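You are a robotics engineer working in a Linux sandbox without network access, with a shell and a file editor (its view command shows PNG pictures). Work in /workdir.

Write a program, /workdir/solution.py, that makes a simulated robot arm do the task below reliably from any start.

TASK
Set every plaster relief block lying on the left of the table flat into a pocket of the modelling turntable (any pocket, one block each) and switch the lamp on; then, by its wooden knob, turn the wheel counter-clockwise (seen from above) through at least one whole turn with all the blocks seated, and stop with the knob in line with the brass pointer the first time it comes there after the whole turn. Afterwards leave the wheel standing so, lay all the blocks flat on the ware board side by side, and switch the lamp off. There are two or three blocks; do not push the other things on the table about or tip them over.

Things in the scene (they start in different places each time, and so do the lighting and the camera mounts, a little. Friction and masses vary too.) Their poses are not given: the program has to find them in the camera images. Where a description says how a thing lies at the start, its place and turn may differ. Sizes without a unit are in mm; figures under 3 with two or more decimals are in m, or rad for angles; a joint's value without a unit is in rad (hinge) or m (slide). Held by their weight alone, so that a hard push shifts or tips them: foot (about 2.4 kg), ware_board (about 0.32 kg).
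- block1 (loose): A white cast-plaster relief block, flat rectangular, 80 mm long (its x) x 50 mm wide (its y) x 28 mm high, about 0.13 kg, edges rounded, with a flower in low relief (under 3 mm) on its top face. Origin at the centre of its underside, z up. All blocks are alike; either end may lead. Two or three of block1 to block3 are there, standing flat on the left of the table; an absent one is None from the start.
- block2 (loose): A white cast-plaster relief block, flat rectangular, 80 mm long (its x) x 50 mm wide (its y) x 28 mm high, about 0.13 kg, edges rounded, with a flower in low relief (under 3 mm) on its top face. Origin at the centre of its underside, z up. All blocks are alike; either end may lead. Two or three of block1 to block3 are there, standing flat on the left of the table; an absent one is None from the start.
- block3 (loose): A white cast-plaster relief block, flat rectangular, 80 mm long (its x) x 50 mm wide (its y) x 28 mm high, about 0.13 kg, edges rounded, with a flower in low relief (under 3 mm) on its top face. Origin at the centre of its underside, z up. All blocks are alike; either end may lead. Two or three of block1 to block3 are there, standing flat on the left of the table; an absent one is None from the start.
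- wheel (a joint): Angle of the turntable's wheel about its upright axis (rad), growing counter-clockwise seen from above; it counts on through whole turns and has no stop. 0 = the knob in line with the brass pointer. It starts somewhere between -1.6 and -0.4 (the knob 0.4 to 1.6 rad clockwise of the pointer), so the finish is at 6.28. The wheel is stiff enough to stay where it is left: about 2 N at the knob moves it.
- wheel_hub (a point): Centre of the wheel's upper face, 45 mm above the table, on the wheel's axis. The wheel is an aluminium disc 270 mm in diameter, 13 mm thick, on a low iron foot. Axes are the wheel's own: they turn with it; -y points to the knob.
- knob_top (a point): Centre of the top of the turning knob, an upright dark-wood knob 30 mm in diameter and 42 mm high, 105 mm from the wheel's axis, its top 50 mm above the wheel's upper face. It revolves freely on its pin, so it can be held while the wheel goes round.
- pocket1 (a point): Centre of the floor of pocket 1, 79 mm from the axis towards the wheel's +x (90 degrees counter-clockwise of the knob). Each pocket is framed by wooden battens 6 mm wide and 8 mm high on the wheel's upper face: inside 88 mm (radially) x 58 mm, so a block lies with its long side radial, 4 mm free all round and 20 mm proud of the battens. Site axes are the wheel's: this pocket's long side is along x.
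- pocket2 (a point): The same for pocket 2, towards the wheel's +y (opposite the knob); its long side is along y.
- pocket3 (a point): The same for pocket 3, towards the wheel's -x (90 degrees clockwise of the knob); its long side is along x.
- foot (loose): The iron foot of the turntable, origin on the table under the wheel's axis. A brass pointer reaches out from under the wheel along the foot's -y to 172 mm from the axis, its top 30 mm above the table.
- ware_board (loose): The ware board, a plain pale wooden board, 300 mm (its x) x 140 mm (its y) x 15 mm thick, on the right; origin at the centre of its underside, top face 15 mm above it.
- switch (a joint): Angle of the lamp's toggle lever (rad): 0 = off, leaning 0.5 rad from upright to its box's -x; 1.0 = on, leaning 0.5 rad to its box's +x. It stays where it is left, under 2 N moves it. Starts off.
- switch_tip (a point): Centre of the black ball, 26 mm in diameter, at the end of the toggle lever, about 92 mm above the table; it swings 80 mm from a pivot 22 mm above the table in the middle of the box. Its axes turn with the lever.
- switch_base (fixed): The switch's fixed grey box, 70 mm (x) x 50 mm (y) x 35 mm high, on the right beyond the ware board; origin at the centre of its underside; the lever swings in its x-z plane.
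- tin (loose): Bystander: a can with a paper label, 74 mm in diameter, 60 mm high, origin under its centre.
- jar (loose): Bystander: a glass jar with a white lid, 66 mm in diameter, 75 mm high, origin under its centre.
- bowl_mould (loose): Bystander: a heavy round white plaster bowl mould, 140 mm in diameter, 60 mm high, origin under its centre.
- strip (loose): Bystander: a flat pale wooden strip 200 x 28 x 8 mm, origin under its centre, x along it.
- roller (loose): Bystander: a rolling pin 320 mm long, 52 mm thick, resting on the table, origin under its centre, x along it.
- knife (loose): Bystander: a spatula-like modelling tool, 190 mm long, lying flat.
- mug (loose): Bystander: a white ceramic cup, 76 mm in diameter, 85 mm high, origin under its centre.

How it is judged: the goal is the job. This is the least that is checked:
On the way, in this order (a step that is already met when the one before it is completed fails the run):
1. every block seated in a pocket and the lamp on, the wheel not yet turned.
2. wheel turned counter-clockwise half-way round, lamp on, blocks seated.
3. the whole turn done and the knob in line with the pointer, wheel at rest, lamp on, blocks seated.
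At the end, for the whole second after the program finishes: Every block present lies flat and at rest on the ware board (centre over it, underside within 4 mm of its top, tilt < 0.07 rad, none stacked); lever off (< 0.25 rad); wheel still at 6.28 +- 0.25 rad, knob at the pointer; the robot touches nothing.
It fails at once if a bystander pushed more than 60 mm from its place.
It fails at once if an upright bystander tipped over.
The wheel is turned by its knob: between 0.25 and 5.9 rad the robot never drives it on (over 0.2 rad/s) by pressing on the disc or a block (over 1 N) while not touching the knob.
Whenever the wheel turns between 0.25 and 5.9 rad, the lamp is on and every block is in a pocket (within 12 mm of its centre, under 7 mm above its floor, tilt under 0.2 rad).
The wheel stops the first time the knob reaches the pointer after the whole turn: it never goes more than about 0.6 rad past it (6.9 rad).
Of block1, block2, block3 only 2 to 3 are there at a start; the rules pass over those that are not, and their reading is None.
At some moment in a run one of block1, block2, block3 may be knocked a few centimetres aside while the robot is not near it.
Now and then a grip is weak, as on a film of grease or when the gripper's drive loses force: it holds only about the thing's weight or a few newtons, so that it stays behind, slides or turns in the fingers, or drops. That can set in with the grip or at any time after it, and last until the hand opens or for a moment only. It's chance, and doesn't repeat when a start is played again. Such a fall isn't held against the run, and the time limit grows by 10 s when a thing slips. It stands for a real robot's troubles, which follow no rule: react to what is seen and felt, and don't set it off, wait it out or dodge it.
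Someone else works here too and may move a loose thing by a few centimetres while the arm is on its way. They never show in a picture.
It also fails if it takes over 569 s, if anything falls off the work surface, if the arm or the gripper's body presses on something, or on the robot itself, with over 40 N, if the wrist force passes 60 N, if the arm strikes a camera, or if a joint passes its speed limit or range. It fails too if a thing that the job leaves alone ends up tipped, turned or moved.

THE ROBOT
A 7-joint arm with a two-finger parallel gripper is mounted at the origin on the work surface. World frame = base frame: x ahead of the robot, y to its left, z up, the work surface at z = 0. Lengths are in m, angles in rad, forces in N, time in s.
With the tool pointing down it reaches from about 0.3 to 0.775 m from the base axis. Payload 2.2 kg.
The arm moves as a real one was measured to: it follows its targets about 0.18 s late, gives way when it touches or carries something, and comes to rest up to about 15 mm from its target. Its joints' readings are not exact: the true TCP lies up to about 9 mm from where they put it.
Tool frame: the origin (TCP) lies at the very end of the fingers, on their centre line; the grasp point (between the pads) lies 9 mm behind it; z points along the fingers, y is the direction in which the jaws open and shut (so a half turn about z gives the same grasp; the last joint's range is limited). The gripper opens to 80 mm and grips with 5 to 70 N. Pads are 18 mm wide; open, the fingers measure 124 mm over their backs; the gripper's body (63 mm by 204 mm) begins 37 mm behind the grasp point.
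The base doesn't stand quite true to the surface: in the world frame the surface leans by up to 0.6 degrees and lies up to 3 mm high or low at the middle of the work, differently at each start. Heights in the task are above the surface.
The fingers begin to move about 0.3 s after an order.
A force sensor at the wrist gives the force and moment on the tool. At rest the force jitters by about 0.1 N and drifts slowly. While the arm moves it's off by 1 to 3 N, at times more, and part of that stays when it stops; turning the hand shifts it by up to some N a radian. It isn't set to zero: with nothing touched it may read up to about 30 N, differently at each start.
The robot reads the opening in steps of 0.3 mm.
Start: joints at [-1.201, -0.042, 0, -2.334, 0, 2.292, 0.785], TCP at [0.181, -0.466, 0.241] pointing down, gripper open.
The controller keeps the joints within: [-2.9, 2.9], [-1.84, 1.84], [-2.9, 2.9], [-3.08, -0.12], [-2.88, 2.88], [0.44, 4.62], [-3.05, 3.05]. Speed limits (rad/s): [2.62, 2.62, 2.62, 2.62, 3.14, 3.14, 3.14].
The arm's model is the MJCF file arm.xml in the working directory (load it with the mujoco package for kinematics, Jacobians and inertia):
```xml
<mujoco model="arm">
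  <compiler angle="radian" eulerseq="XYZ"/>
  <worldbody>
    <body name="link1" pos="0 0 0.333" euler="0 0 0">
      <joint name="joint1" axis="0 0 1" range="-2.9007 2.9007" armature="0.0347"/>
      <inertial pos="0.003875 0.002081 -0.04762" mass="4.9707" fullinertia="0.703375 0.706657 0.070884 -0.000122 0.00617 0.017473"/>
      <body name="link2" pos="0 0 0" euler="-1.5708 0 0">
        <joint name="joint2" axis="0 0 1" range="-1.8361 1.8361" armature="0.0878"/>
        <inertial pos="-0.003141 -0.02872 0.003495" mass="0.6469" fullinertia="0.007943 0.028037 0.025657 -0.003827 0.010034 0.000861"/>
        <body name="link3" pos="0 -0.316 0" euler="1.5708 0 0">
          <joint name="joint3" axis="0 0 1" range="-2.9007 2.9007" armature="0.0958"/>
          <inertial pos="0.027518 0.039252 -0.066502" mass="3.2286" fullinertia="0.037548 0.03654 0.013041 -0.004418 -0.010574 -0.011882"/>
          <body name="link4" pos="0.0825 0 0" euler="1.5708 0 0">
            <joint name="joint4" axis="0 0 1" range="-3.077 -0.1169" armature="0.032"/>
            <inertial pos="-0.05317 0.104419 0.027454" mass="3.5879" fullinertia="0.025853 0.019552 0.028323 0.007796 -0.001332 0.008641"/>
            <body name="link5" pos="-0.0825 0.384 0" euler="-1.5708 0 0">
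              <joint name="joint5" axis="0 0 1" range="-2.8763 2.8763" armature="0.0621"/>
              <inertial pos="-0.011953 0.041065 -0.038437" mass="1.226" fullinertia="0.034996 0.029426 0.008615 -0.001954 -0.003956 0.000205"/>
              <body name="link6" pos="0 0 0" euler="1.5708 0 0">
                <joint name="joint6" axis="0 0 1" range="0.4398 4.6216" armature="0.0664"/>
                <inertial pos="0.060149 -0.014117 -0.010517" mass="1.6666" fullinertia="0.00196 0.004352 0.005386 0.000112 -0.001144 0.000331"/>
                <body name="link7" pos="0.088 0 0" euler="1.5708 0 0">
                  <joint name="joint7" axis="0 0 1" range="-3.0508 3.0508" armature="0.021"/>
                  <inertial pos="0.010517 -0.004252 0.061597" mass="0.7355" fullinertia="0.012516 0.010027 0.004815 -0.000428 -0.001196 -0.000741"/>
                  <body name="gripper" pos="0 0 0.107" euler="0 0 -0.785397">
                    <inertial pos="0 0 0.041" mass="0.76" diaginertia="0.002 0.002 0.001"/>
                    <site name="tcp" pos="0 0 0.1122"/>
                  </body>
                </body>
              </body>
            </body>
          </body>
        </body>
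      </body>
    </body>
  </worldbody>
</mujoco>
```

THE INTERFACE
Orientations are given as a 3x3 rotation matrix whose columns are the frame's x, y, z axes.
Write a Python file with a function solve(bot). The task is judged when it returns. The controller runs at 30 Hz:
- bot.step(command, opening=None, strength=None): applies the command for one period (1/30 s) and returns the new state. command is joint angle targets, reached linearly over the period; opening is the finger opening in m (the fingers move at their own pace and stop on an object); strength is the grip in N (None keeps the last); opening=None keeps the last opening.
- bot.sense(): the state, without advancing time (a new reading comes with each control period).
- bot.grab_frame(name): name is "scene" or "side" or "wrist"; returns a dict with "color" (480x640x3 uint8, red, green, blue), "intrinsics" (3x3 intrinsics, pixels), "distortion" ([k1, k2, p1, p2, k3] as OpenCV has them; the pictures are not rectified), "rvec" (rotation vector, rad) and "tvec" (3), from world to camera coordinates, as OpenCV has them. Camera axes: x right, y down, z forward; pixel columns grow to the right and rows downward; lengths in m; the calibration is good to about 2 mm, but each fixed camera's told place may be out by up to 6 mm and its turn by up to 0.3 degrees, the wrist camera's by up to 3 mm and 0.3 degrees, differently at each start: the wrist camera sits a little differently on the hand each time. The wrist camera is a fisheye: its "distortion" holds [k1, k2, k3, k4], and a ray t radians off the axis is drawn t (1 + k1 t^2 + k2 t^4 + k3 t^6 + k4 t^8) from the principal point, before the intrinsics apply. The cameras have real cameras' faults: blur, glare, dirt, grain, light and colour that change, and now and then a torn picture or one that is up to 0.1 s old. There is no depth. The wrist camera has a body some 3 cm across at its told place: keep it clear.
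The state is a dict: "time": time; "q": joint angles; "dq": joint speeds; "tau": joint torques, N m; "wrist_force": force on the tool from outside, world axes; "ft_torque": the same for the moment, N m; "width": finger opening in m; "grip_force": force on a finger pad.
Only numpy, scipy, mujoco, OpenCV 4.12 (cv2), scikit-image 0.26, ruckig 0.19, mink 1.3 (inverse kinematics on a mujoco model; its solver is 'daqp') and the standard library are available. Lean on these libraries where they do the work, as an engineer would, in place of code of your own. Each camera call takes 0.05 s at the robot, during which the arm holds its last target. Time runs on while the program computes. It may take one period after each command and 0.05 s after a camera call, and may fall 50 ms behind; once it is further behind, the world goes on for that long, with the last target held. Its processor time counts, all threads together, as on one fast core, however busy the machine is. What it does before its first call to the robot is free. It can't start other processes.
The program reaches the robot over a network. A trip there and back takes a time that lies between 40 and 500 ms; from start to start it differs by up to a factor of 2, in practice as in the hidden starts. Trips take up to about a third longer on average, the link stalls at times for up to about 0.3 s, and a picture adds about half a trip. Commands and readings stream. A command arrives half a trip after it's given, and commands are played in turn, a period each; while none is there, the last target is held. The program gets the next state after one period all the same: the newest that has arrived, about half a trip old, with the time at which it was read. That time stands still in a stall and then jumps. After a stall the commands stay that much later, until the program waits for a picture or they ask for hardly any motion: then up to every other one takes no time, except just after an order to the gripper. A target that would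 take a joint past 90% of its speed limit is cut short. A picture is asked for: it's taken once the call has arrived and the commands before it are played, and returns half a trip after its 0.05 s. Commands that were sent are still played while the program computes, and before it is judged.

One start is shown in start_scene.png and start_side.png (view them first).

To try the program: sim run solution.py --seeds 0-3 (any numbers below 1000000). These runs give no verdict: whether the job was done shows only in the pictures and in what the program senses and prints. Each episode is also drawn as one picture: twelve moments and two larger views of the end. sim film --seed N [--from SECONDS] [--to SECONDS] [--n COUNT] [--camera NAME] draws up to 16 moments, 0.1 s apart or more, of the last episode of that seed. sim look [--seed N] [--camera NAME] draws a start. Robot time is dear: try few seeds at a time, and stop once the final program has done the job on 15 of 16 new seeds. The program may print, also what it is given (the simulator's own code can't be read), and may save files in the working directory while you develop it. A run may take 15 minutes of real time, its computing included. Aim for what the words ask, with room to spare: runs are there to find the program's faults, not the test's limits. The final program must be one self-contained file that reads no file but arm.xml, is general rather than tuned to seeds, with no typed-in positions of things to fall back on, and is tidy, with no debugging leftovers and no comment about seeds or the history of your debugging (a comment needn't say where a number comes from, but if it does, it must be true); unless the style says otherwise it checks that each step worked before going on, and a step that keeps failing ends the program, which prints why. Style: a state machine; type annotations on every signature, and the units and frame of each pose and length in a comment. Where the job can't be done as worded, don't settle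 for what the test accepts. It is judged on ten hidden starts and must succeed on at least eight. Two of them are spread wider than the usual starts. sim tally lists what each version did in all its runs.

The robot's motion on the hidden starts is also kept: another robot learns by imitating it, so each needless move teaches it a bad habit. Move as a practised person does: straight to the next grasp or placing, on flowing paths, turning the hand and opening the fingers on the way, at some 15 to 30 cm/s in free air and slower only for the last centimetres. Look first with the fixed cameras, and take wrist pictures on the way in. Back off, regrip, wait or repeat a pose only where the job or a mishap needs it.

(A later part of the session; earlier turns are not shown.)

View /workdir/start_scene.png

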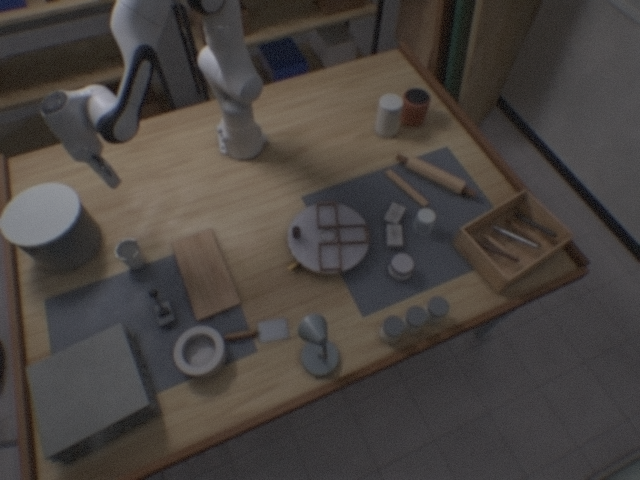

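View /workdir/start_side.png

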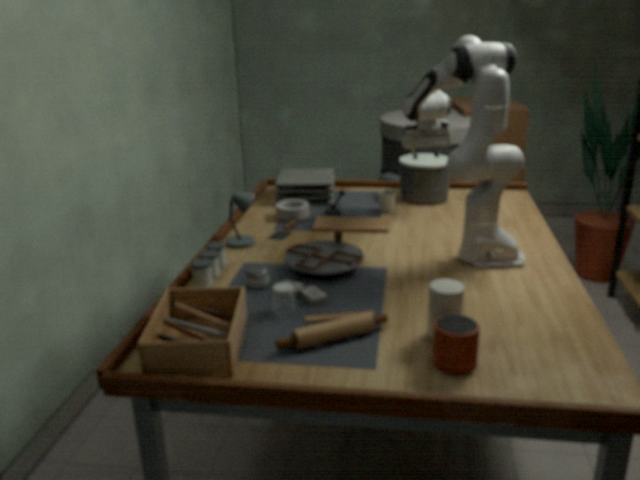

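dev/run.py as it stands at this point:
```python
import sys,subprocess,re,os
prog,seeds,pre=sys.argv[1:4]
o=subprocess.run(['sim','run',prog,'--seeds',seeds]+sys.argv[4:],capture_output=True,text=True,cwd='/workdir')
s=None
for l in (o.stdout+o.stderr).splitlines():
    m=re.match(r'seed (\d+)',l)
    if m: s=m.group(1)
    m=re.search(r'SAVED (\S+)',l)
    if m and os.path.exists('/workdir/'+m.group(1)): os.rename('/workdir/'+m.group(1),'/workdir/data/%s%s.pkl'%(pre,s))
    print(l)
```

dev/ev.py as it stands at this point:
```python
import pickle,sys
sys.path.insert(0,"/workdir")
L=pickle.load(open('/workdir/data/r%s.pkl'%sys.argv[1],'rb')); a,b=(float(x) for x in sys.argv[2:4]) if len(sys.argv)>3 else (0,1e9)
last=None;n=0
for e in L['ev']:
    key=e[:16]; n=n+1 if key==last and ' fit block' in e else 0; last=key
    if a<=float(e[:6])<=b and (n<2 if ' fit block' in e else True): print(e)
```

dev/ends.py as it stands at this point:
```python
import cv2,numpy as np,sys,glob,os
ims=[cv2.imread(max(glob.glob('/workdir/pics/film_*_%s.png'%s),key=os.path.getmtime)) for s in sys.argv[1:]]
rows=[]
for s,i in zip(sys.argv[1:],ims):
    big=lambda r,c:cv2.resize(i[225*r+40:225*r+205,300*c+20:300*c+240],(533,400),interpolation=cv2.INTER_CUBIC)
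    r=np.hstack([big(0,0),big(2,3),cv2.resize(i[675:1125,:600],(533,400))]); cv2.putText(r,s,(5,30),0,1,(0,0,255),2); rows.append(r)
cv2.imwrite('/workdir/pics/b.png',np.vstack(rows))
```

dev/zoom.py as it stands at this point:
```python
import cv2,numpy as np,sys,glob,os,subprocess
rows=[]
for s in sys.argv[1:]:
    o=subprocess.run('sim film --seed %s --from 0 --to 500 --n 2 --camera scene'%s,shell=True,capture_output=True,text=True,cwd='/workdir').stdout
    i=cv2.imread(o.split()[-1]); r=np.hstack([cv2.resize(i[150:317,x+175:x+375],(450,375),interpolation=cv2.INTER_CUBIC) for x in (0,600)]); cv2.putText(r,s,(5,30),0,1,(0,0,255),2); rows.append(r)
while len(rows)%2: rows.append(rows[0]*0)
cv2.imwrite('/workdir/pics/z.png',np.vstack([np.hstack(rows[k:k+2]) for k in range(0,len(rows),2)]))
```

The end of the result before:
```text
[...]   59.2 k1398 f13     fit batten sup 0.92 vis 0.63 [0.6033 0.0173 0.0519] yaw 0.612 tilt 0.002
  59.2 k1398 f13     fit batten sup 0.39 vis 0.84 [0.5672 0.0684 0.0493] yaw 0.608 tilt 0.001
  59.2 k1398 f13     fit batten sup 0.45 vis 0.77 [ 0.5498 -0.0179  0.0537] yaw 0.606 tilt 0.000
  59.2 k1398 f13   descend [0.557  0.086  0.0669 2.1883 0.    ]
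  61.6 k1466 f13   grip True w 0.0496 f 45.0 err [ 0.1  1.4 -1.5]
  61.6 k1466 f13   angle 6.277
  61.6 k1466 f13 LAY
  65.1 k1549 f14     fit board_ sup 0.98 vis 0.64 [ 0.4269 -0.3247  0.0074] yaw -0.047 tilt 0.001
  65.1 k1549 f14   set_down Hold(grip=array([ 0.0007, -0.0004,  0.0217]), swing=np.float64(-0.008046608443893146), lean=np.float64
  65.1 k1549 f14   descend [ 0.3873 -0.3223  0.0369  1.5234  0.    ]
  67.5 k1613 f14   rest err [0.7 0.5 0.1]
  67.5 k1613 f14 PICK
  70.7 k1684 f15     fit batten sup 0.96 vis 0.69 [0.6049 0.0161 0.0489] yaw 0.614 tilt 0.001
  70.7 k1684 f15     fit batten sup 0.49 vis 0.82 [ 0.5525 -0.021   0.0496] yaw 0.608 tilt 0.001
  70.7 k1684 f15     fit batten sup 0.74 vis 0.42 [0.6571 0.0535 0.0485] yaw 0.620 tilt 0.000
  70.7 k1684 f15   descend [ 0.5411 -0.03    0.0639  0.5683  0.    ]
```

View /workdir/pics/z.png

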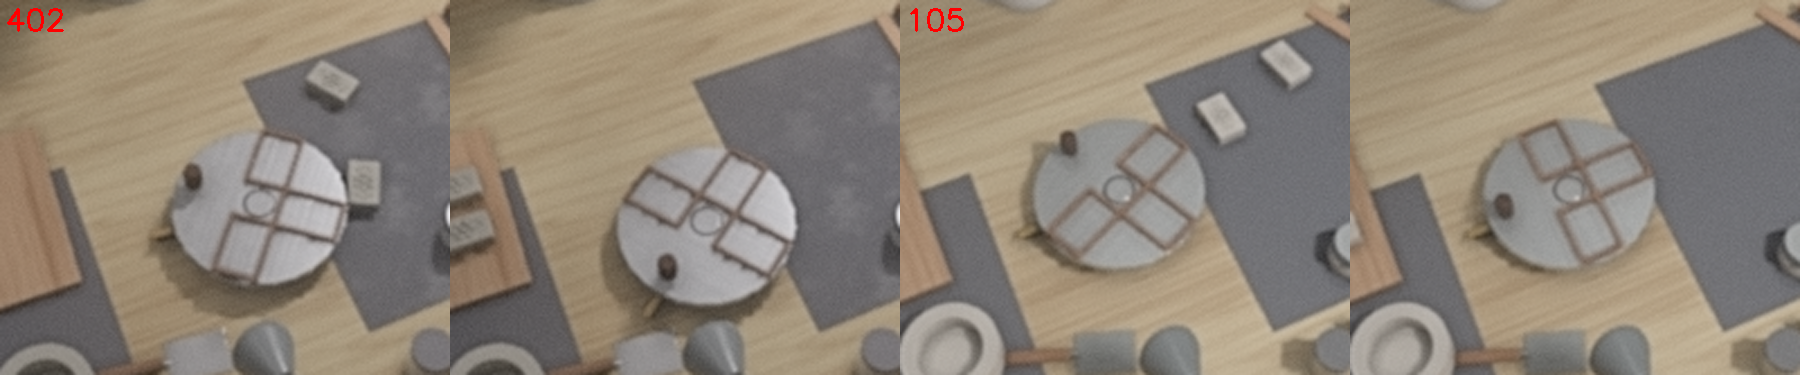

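```bash
cd /workdir; cat > dev/ends.py <<'EOF'
import cv2,numpy as np,sys,glob,os,subprocess
rows=[]
for s in sys.argv[1:]:
    e=cv2.imread(max(glob.glob('/workdir/pics/film_*_%s.png'%s),key=os.path.getmtime))
    i=cv2.imread(subprocess.run('sim film --seed %s --from 0 --to 500 --n 2 --camera scene'%s,shell=True,capture_output=True,text=True,cwd='/workdir').stdout.split()[-1])
    r=np.hstack([cv2.resize(i[125:345,x+110:x+450],(680,440),interpolation=cv2.INTER_CUBIC) for x in (0,600)]+[cv2.resize(e[675:1125,:600],(587,440))]); cv2.putText(r,s,(5,30),0,1,(0,0,255),2); rows.append(r)
cv2.imwrite('/workdir/pics/b.png',np.vstack(rows))
EOF
python -m pyflakes solution.py; md5sum solution.py; sim run solution.py --seeds 500-503 | grep -v drawn; python dev/ends.py 500 501 502 503
```

View /workdir/pics/b.png

```text
55db56d49ed64d770594a3c5ec2a6a75  solution.py
seed 500: ran (73.99 s, 1.94 s of it while the program computed)
  peaks (forces smoothed over 0.04 s; joint_speed as a share of its limit): {'wrist_N': 11.53, 'joint_speed': 0.42}; upsets: ['block1 was moved 22 mm at 5.6 s']
  printed:
    Job done after 72.4 s.
seed 501: ran (115.08 s, 2.28 s of it while the program computed)
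  peaks (forces smoothed over 0.04 s; joint_speed as a share of its limit): {'wrist_N': 13.87, 'joint_speed': 0.43}; upsets: ['block3 knocked at 28.0 s']
  printed:
    68.3 s, LAY: the block slipped out of the fingers
    Job done after 113.4 s.
seed 502: ran (83.43 s, 2.11 s of it while the program computed)
  peaks (forces smoothed over 0.04 s; joint_speed as a share of its limit): {'wrist_N': 6.85, 'joint_speed': 0.65}; upsets: ['block1 was moved 20 mm at 5.8 s', 'block1 knocked at 65.2 s']
  printed:
    18.3 s, PICK: the block is not where it was
    Job done after 81.8 s.
seed 503: ran (105.85 s, 2.38 s of it while the program computed)
  peaks (forces smoothed over 0.04 s; joint_speed as a share of its limit): {'wrist_N': 12.5, 'joint_speed': 0.57}; upsets: ['block3 knocked at 69.9 s']
  printed:
    36.9 s, SEAT: the block stopped 9 mm too high
    Job done after 104.2 s.
4 run
```

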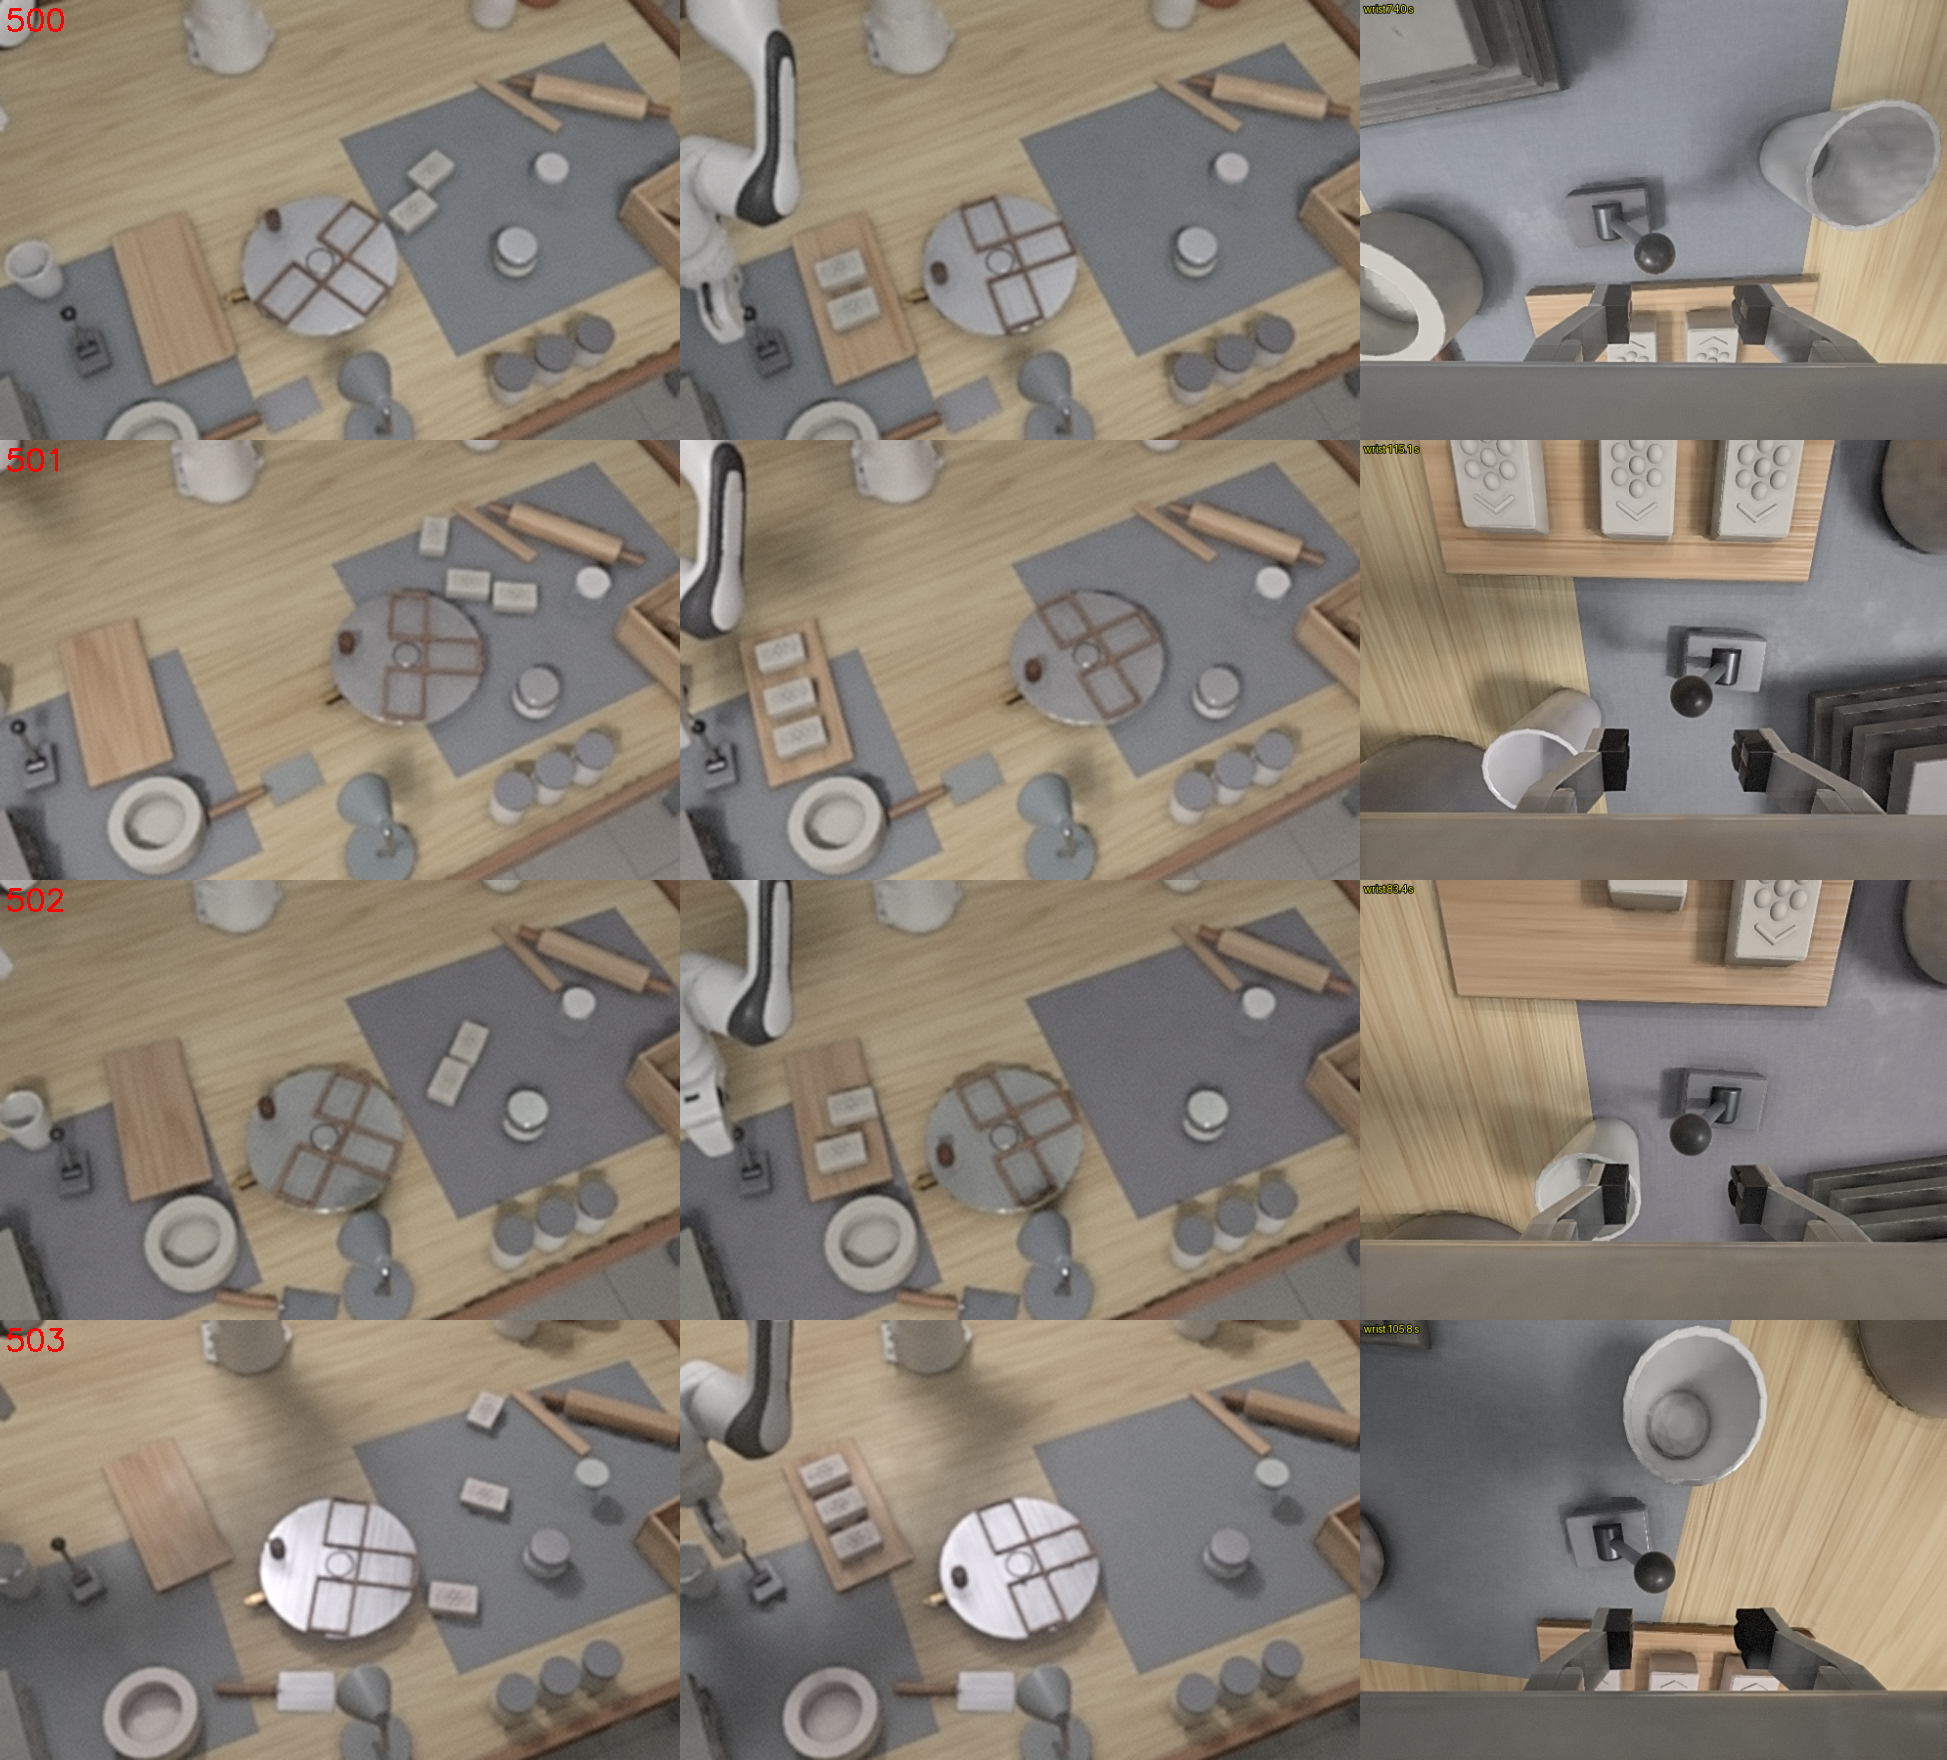

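```bash
cd /workdir; sim film --seed 502 --from 16.5 --to 23 --n 6 --camera wrist; cp $(ls -t pics/part_*_502.png | head -1) pics/a.png; sim run solution.py --seeds 504-507 | grep -v drawn; python dev/ends.py 504 505 506 507
```

View /workdir/pics/a.png

View /workdir/pics/b.png

```text
picture: /workdir/pics/part_34_502.png
seed 504: ran (78.15 s, 2.17 s of it while the program computed)
  peaks (forces smoothed over 0.04 s; joint_speed as a share of its limit): {'wrist_N': 10.14, 'joint_speed': 0.64}; upsets: ['block1 knocked at 54.8 s']
  printed:
    Job done after 76.5 s.
seed 505: ran (102.32 s, 2.12 s of it while the program computed)
  peaks (forces smoothed over 0.04 s; joint_speed as a share of its limit): {'wrist_N': 11.5, 'joint_speed': 0.63}; upsets: ['block3 knocked at 26.7 s']
  printed:
    Job done after 100.7 s.
seed 506: ran (38.21 s, 2.73 s of it while the program computed)
  peaks (forces smoothed over 0.04 s; joint_speed as a share of its limit): {'wrist_N': 1.69, 'joint_speed': 0.45}; upsets: ['block1 was moved 34 mm at 5.5 s', 'block3 knocked at 34.0 s']
  printed:
    6.9 s, PICK: the block is hemmed in, so another goes first
    13.3 s, SEAT: the block slipped out of the fingers
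    16.0 s, PICK: the block is not where it was
    17.7 s, SEARCH: the block was not found
    19.7 s, SEARCH: the block was not found
    24.4 s, PICK: the block is not where it was
    26.3 s, SEARCH: the block was not found
    28.0 s, SEARCH: the block was not found
    32.9 s, PICK: the block is not where it was
    34.7 s, SEARCH: the block was not found
    36.5 s, SEARCH: the block was not found
    Giving up: SEARCH keeps failing (the block was not found).
seed 507: ran (116.08 s, 2.34 s of it while the program computed)
  peaks (forces smoothed over 0.04 s; joint_speed as a share of its limit): {'wrist_N': 11.67, 'joint_speed': 0.4}; upsets: ['block2 knocked at 22.2 s']
  printed:
    10.8 s, SEAT: the block slipped out of the fingers
    97.6 s, LAY: the block slipped out of the fingers
    Job done after 114.5 s.
4 run
```

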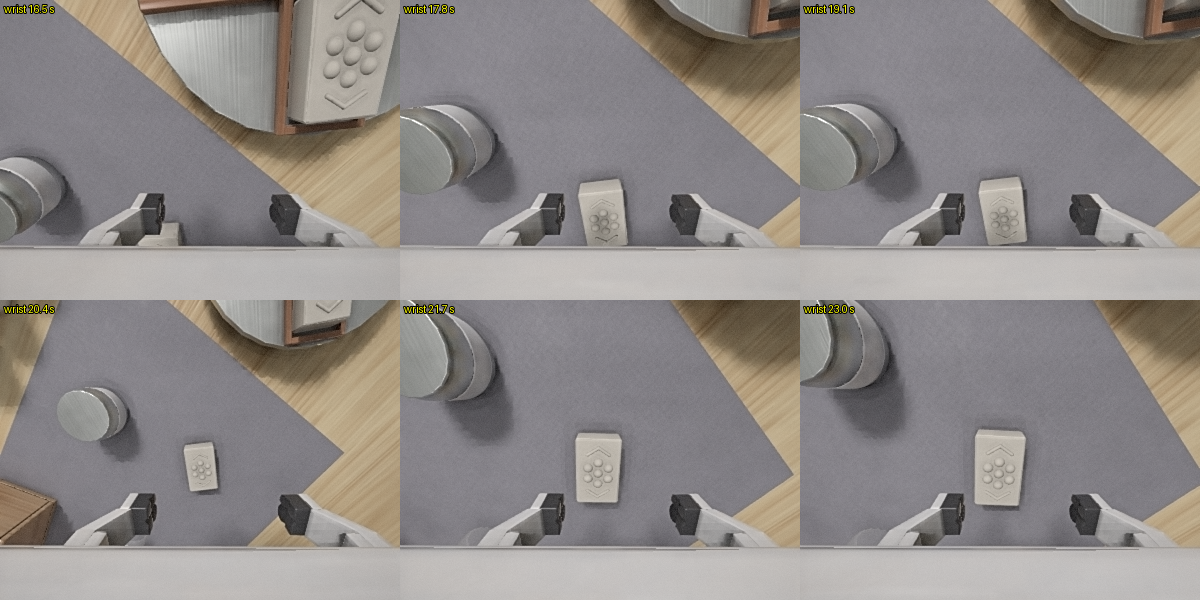

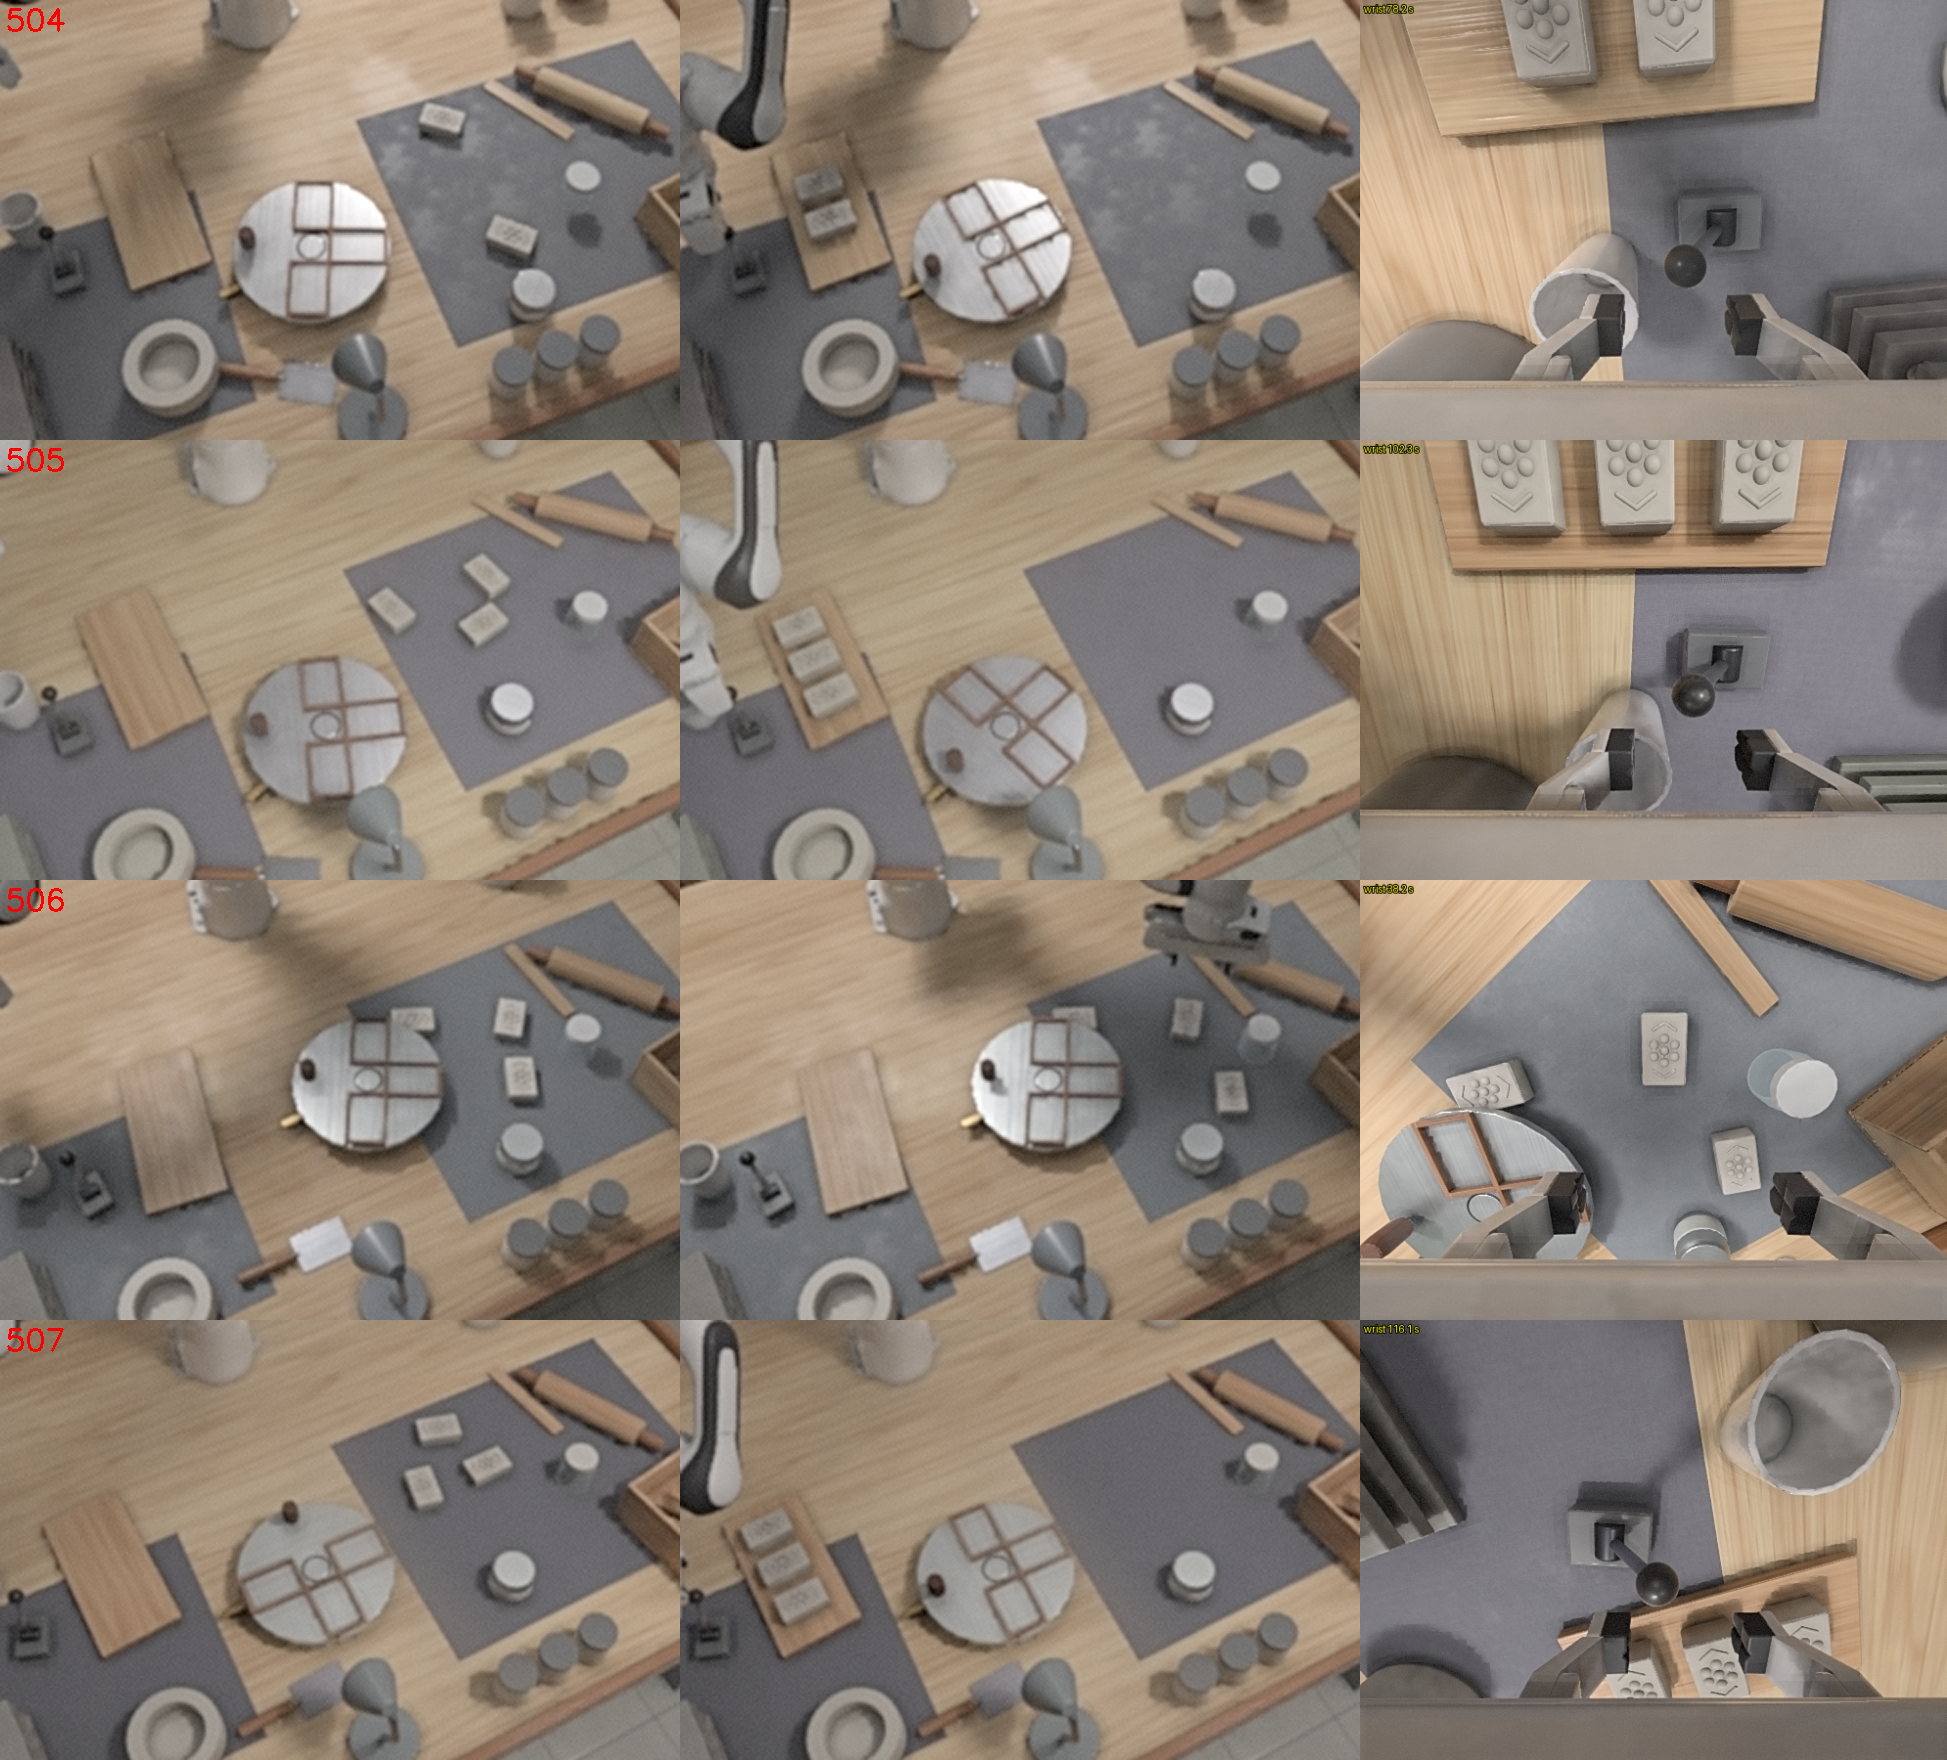

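```bash
cd /workdir/dev; python run.py dev/rec.py 506 r | grep -v 'drawn\|SAVED'; python ev.py 506 0 45 | cut -c1-140; python show.py 506 3 4 5 6 7 8 -q
```

View /workdir/pics/a.png

```text
seed 506: ran (101.72 s, 3.38 s of it while the program computed)
  peaks (forces smoothed over 0.04 s; joint_speed as a share of its limit): {'wrist_N': 13.42, 'joint_speed': 0.55}; upsets: ['block1 was moved 34 mm at 5.1 s', 'block3 knocked at 34.0 s']
  printed:
    6.5 s, PICK: the block is hemmed in, so another goes first
    20.4 s, PICK: the block is not where it was
    25.0 s, PICK: there is no room for the fingers round the block
    43.3 s, SEAT: the block stopped 9 mm too high
    Job done after 98.7 s.
1 run
   0.0 k   0 f-1 SURVEY
   1.7 k   0 f 2     survey_blocks [array([0.61, 0.33]), array([0.49  , 0.3775]), array([0.41  , 0.2125])]
   1.7 k   0 f 2 PICK
   1.7 k   0 f 2   tight room 0.0077 [ 0.4836  0.3698  0.015  -0.6981  0.    ]
   1.7 k   0 f 2   tight room 0.0085 [0.4197 0.2333 0.015  1.1345 0.    ]
   6.5 k 109 f 3     fit block_ sup 0.88 vis 1.00 [0.4059 0.1768 0.0077] yaw 1.159 tilt 0.024 tr 0.24
   6.5 k 109 f 3     fit block_ sup 0.66 vis 1.00 [ 0.4217  0.2091 -0.0006] yaw 2.073 tilt 0.004 tr 0.23
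   6.5 k 109 f 3     fit batten sup 0.52 vis 0.27 [0.4624 0.1097 0.0539] yaw -0.410 tilt 0.000
   6.5 k 109 f 3     fit batten sup 0.47 vis 0.26 [0.4619 0.1212 0.0541] yaw -0.478 tilt 0.000
   6.5 k 109 f 3     fit batten sup 0.41 vis 0.30 [0.4791 0.126  0.0552] yaw -0.310 tilt 0.000
   6.5 k 109 f 3   tight room -0.0104 [0.4088 0.184  0.0229 1.1586 0.    ]
   6.5 k 109 f 3 !! 6.5 s, PICK: the block is hemmed in, so another goes first
   6.5 k 109 f 3 PICK
   6.5 k 109 f 3   tight room 0.0077 [0.4836 0.3698 0.0227 2.4435 0.    ]
   6.5 k 109 f 3   tight room -0.0104 [0.4088 0.184  0.0229 1.1586 0.    ]
   9.1 k 156 f 4     fit block_ sup 0.99 vis 1.00 [0.4977 0.3734 0.0078] yaw 2.476 tilt 0.010 tr 0.23
   9.1 k 156 f 4     fit block_ sup 0.82 vis 0.95 [0.4631 0.3359 0.0101] yaw 2.474 tilt 0.022 tr 0.03
   9.1 k 156 f 4     see_upright None
   9.1 k 156 f 4     fit block_ sup 0.61 vis 0.94 [0.5669 0.3406 0.0058] yaw 0.748 tilt 0.005 tr 0.20
   9.1 k 156 f 4   descend [ 0.4915  0.3654  0.0227  2.4761 -0.1   ]
  11.5 k 229 f 4   grip True w 0.0499 f 44.7 err [ 1.8  1.3 -1.3]
  11.5 k 229 f 4 SEAT
  14.6 k 293 f 5     fit block_ sup 0.90 vis 0.81 [0.4401 0.1045 0.1033] yaw 2.632 tilt 0.125 tr 0.40 tr 0.57
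  14.6 k 293 f 5     fit block_ sup 0.77 vis 0.89 [0.4258 0.1121 0.1043] yaw 2.631 tilt 0.128 tr 0.18 tr 0.54
  14.6 k 293 f 5     fit batten sup 0.92 vis 0.12 [0.5138 0.0655 0.052 ] yaw -0.494 tilt 0.000
  14.6 k 293 f 5     fit batten sup 0.45 vis 0.40 [0.4975 0.1191 0.0534] yaw -0.434 tilt 0.000
  14.6 k 293 f 5     fit batten sup 0.92 vis 0.12 [0.5134 0.0646 0.0511] yaw -0.502 tilt 0.000
  14.6 k 293 f 5   set_down Hold(grip=array([-0.001 , -0.0014,  0.0209]), swing=np.float64(-0.03491557409458805), lean=np.float64(0.11854682
  14.6 k 293 f 5   descend [0.4476 0.1056 0.0687 2.6476 0.    ]
  16.6 k 346 f 5   rest err [1.1 0.4 1. ]
  16.6 k 346 f 5 PICK
  16.6 k 346 f 5   tight room -0.0097 [0.4088 0.184  0.0229 1.1586 0.    ]
  19.5 k 407 f 6     fit block_ sup 1.00 vis 1.00 [0.6192 0.3224 0.0081] yaw 2.697 tilt 0.012 tr 0.07
  19.5 k 407 f 6     fit block_ sup 0.81 vis 0.95 [0.5851 0.2814 0.0058] yaw 2.700 tilt 0.022 tr 0.01
  20.4 k 412 f 7     fit block_ sup 0.99 vis 1.00 [0.6184 0.3222 0.0089] yaw 2.697 tilt 0.009 tr 0.08
  20.4 k 412 f 7     fit block_ sup 0.83 vis 0.91 [0.5928 0.2779 0.0078] yaw 2.700 tilt 0.023 tr 0.04
  20.4 k 412 f 7 !! 20.4 s, PICK: the block is not where it was
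  20.4 k 412 f 7 SEARCH
  22.3 k 446 f 8     fit block_ sup 1.00 vis 1.00 [0.6212 0.3221 0.0076] yaw 2.697 tilt 0.006 tr 0.16
  22.3 k 446 f 8     fit block_ sup 0.75 vis 1.00 [0.7211 0.2538 0.0083] yaw 1.188 tilt 0.006 tr 0.10
  22.3 k 446 f 8 PICK
  22.3 k 446 f 8   tight room -0.0097 [0.4088 0.184  0.0229 1.1586 0.    ]
  25.0 k 498 f 9     fit block_ sup 0.91 vis 1.00 [0.4065 0.1763 0.0081] yaw 1.158 tilt 0.013 tr 0.28
  25.0 k 498 f 9     fit block_ sup 0.51 vis 1.00 [0.4646 0.1586 0.0118] yaw 2.658 tilt 0.005
  25.0 k 498 f 9     fit batten sup 0.89 vis 0.22 [0.5134 0.0672 0.0528] yaw -0.514 tilt 0.001
  25.0 k 498 f 9     fit batten sup 0.72 vis 0.29 [0.5221 0.0832 0.0535] yaw -0.507 tilt 0.000
  25.0 k 498 f 9     fit batten sup 0.52 vis 0.39 [0.4573 0.0982 0.0573] yaw -0.458 tilt 0.000
  25.0 k 498 f 9   tight room -0.0096 [0.4155 0.1973 0.0233 1.1581 0.    ]
  25.0 k 498 f 9 !! 25.0 s, PICK: there is no room for the fingers round the block
  25.0 k 498 f 9 PUSH
  26.8 k 548 f 9   descend [0.3669 0.126  0.0231 2.7289 0.    ]
  29.7 k 636 f 9 PICK
  32.7 k 702 f10     fit block_ sup 1.00 vis 1.00 [0.4469 0.2309 0.0069] yaw 0.735 tilt 0.017 tr 0.32
  32.7 k 702 f10     fit block_ sup 0.87 vis 0.77 [0.5065 0.1788 0.0095] yaw 2.636 tilt 0.010
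  32.7 k 702 f10     fit batten sup 0.60 vis 0.17 [0.464  0.1126 0.0581] yaw -0.450 tilt 0.000
  32.7 k 702 f10     fit batten sup 0.88 vis 0.05 [0.5035 0.0744 0.0559] yaw -0.581 tilt 0.000
  32.7 k 702 f10     fit batten sup 1.00 vis 0.06 [0.5146 0.0692 0.0539] yaw -0.487 tilt 0.000
  32.7 k 702 f10   tight room -0.0140 [0.4467 0.2311 0.0219 0.7353 0.    ]
  32.7 k 702 f10   tight room -0.0136 [0.4638 0.2465 0.022  0.7353 0.    ]
  32.7 k 702 f10   descend [0.4638 0.2465 0.022  0.7353 0.    ]
  36.1 k 800 f10   grip True w 0.0496 f 44.9 err [ 1.4  1.3 -0.8]
  37.5 k 841 f10 SEAT
  40.0 k 895 f11     fit block_ sup 0.89 vis 0.39 [0.4972 0.1854 0.1093] yaw 1.124 tilt 0.006 tr 0.51 tr 0.46
  40.0 k 895 f11     fit block_ sup 0.76 vis 0.61 [0.5036 0.1982 0.1097] yaw 1.122 tilt 0.018 tr 0.18 tr 0.22
  40.0 k 895 f11     fit batten sup 0.70 vis 0.15 [0.5112 0.0688 0.0479] yaw -0.509 tilt 0.001
  40.0 k 895 f11     fit batten sup 0.48 vis 0.14 [0.5024 0.078  0.0547] yaw -0.581 tilt 0.000
  40.0 k 895 f11     fit batten sup 0.78 vis 0.16 [0.5141 0.0653 0.0438] yaw -0.497 tilt 0.000
  40.0 k 895 f11   set_down Hold(grip=array([ 0.0257, -0.0018,  0.0207]), swing=np.float64(0.08883077963109087), lean=np.float64(0.005615582
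  40.0 k 895 f11   descend [0.5666 0.1581 0.058  1.0736 0.    ]
  43.3 k 989 f11 !! 43.3 s, SEAT: the block stopped 9 mm too high
  43.3 k 989 f11 SEAT
  44.9 k1017 f12     fit block_ sup 0.83 vis 0.40 [0.5519 0.1357 0.0964] yaw 1.070 tilt 0.062 tr 0.60 tr 0.59
  44.9 k1017 f12     fit block_ sup 0.84 vis 0.77 [0.5629 0.1559 0.0949] yaw 1.066 tilt 0.093 tr 0.08 tr 0.43
  44.9 k1017 f12     fit batten sup 0.96 vis 0.16 [0.5151 0.0681 0.0506] yaw -0.500 tilt 0.001
  44.9 k1017 f12     fit batten sup 0.90 vis 0.16 [0.5163 0.0677 0.0511] yaw -0.489 tilt 0.000
  44.9 k1017 f12     fit batten sup 0.33 vis 0.68 [0.5549 0.1236 0.0403] yaw -0.285 tilt 0.000
  44.9 k1017 f12   set_down Hold(grip=array([ 0.0253, -0.0016,  0.0207]), swing=np.float64(0.06543442739670752), lean=np.float64(-0.00334435
  44.9 k1017 f12   descend [0.5671 0.1601 0.0647 1.0711 0.    ]
```

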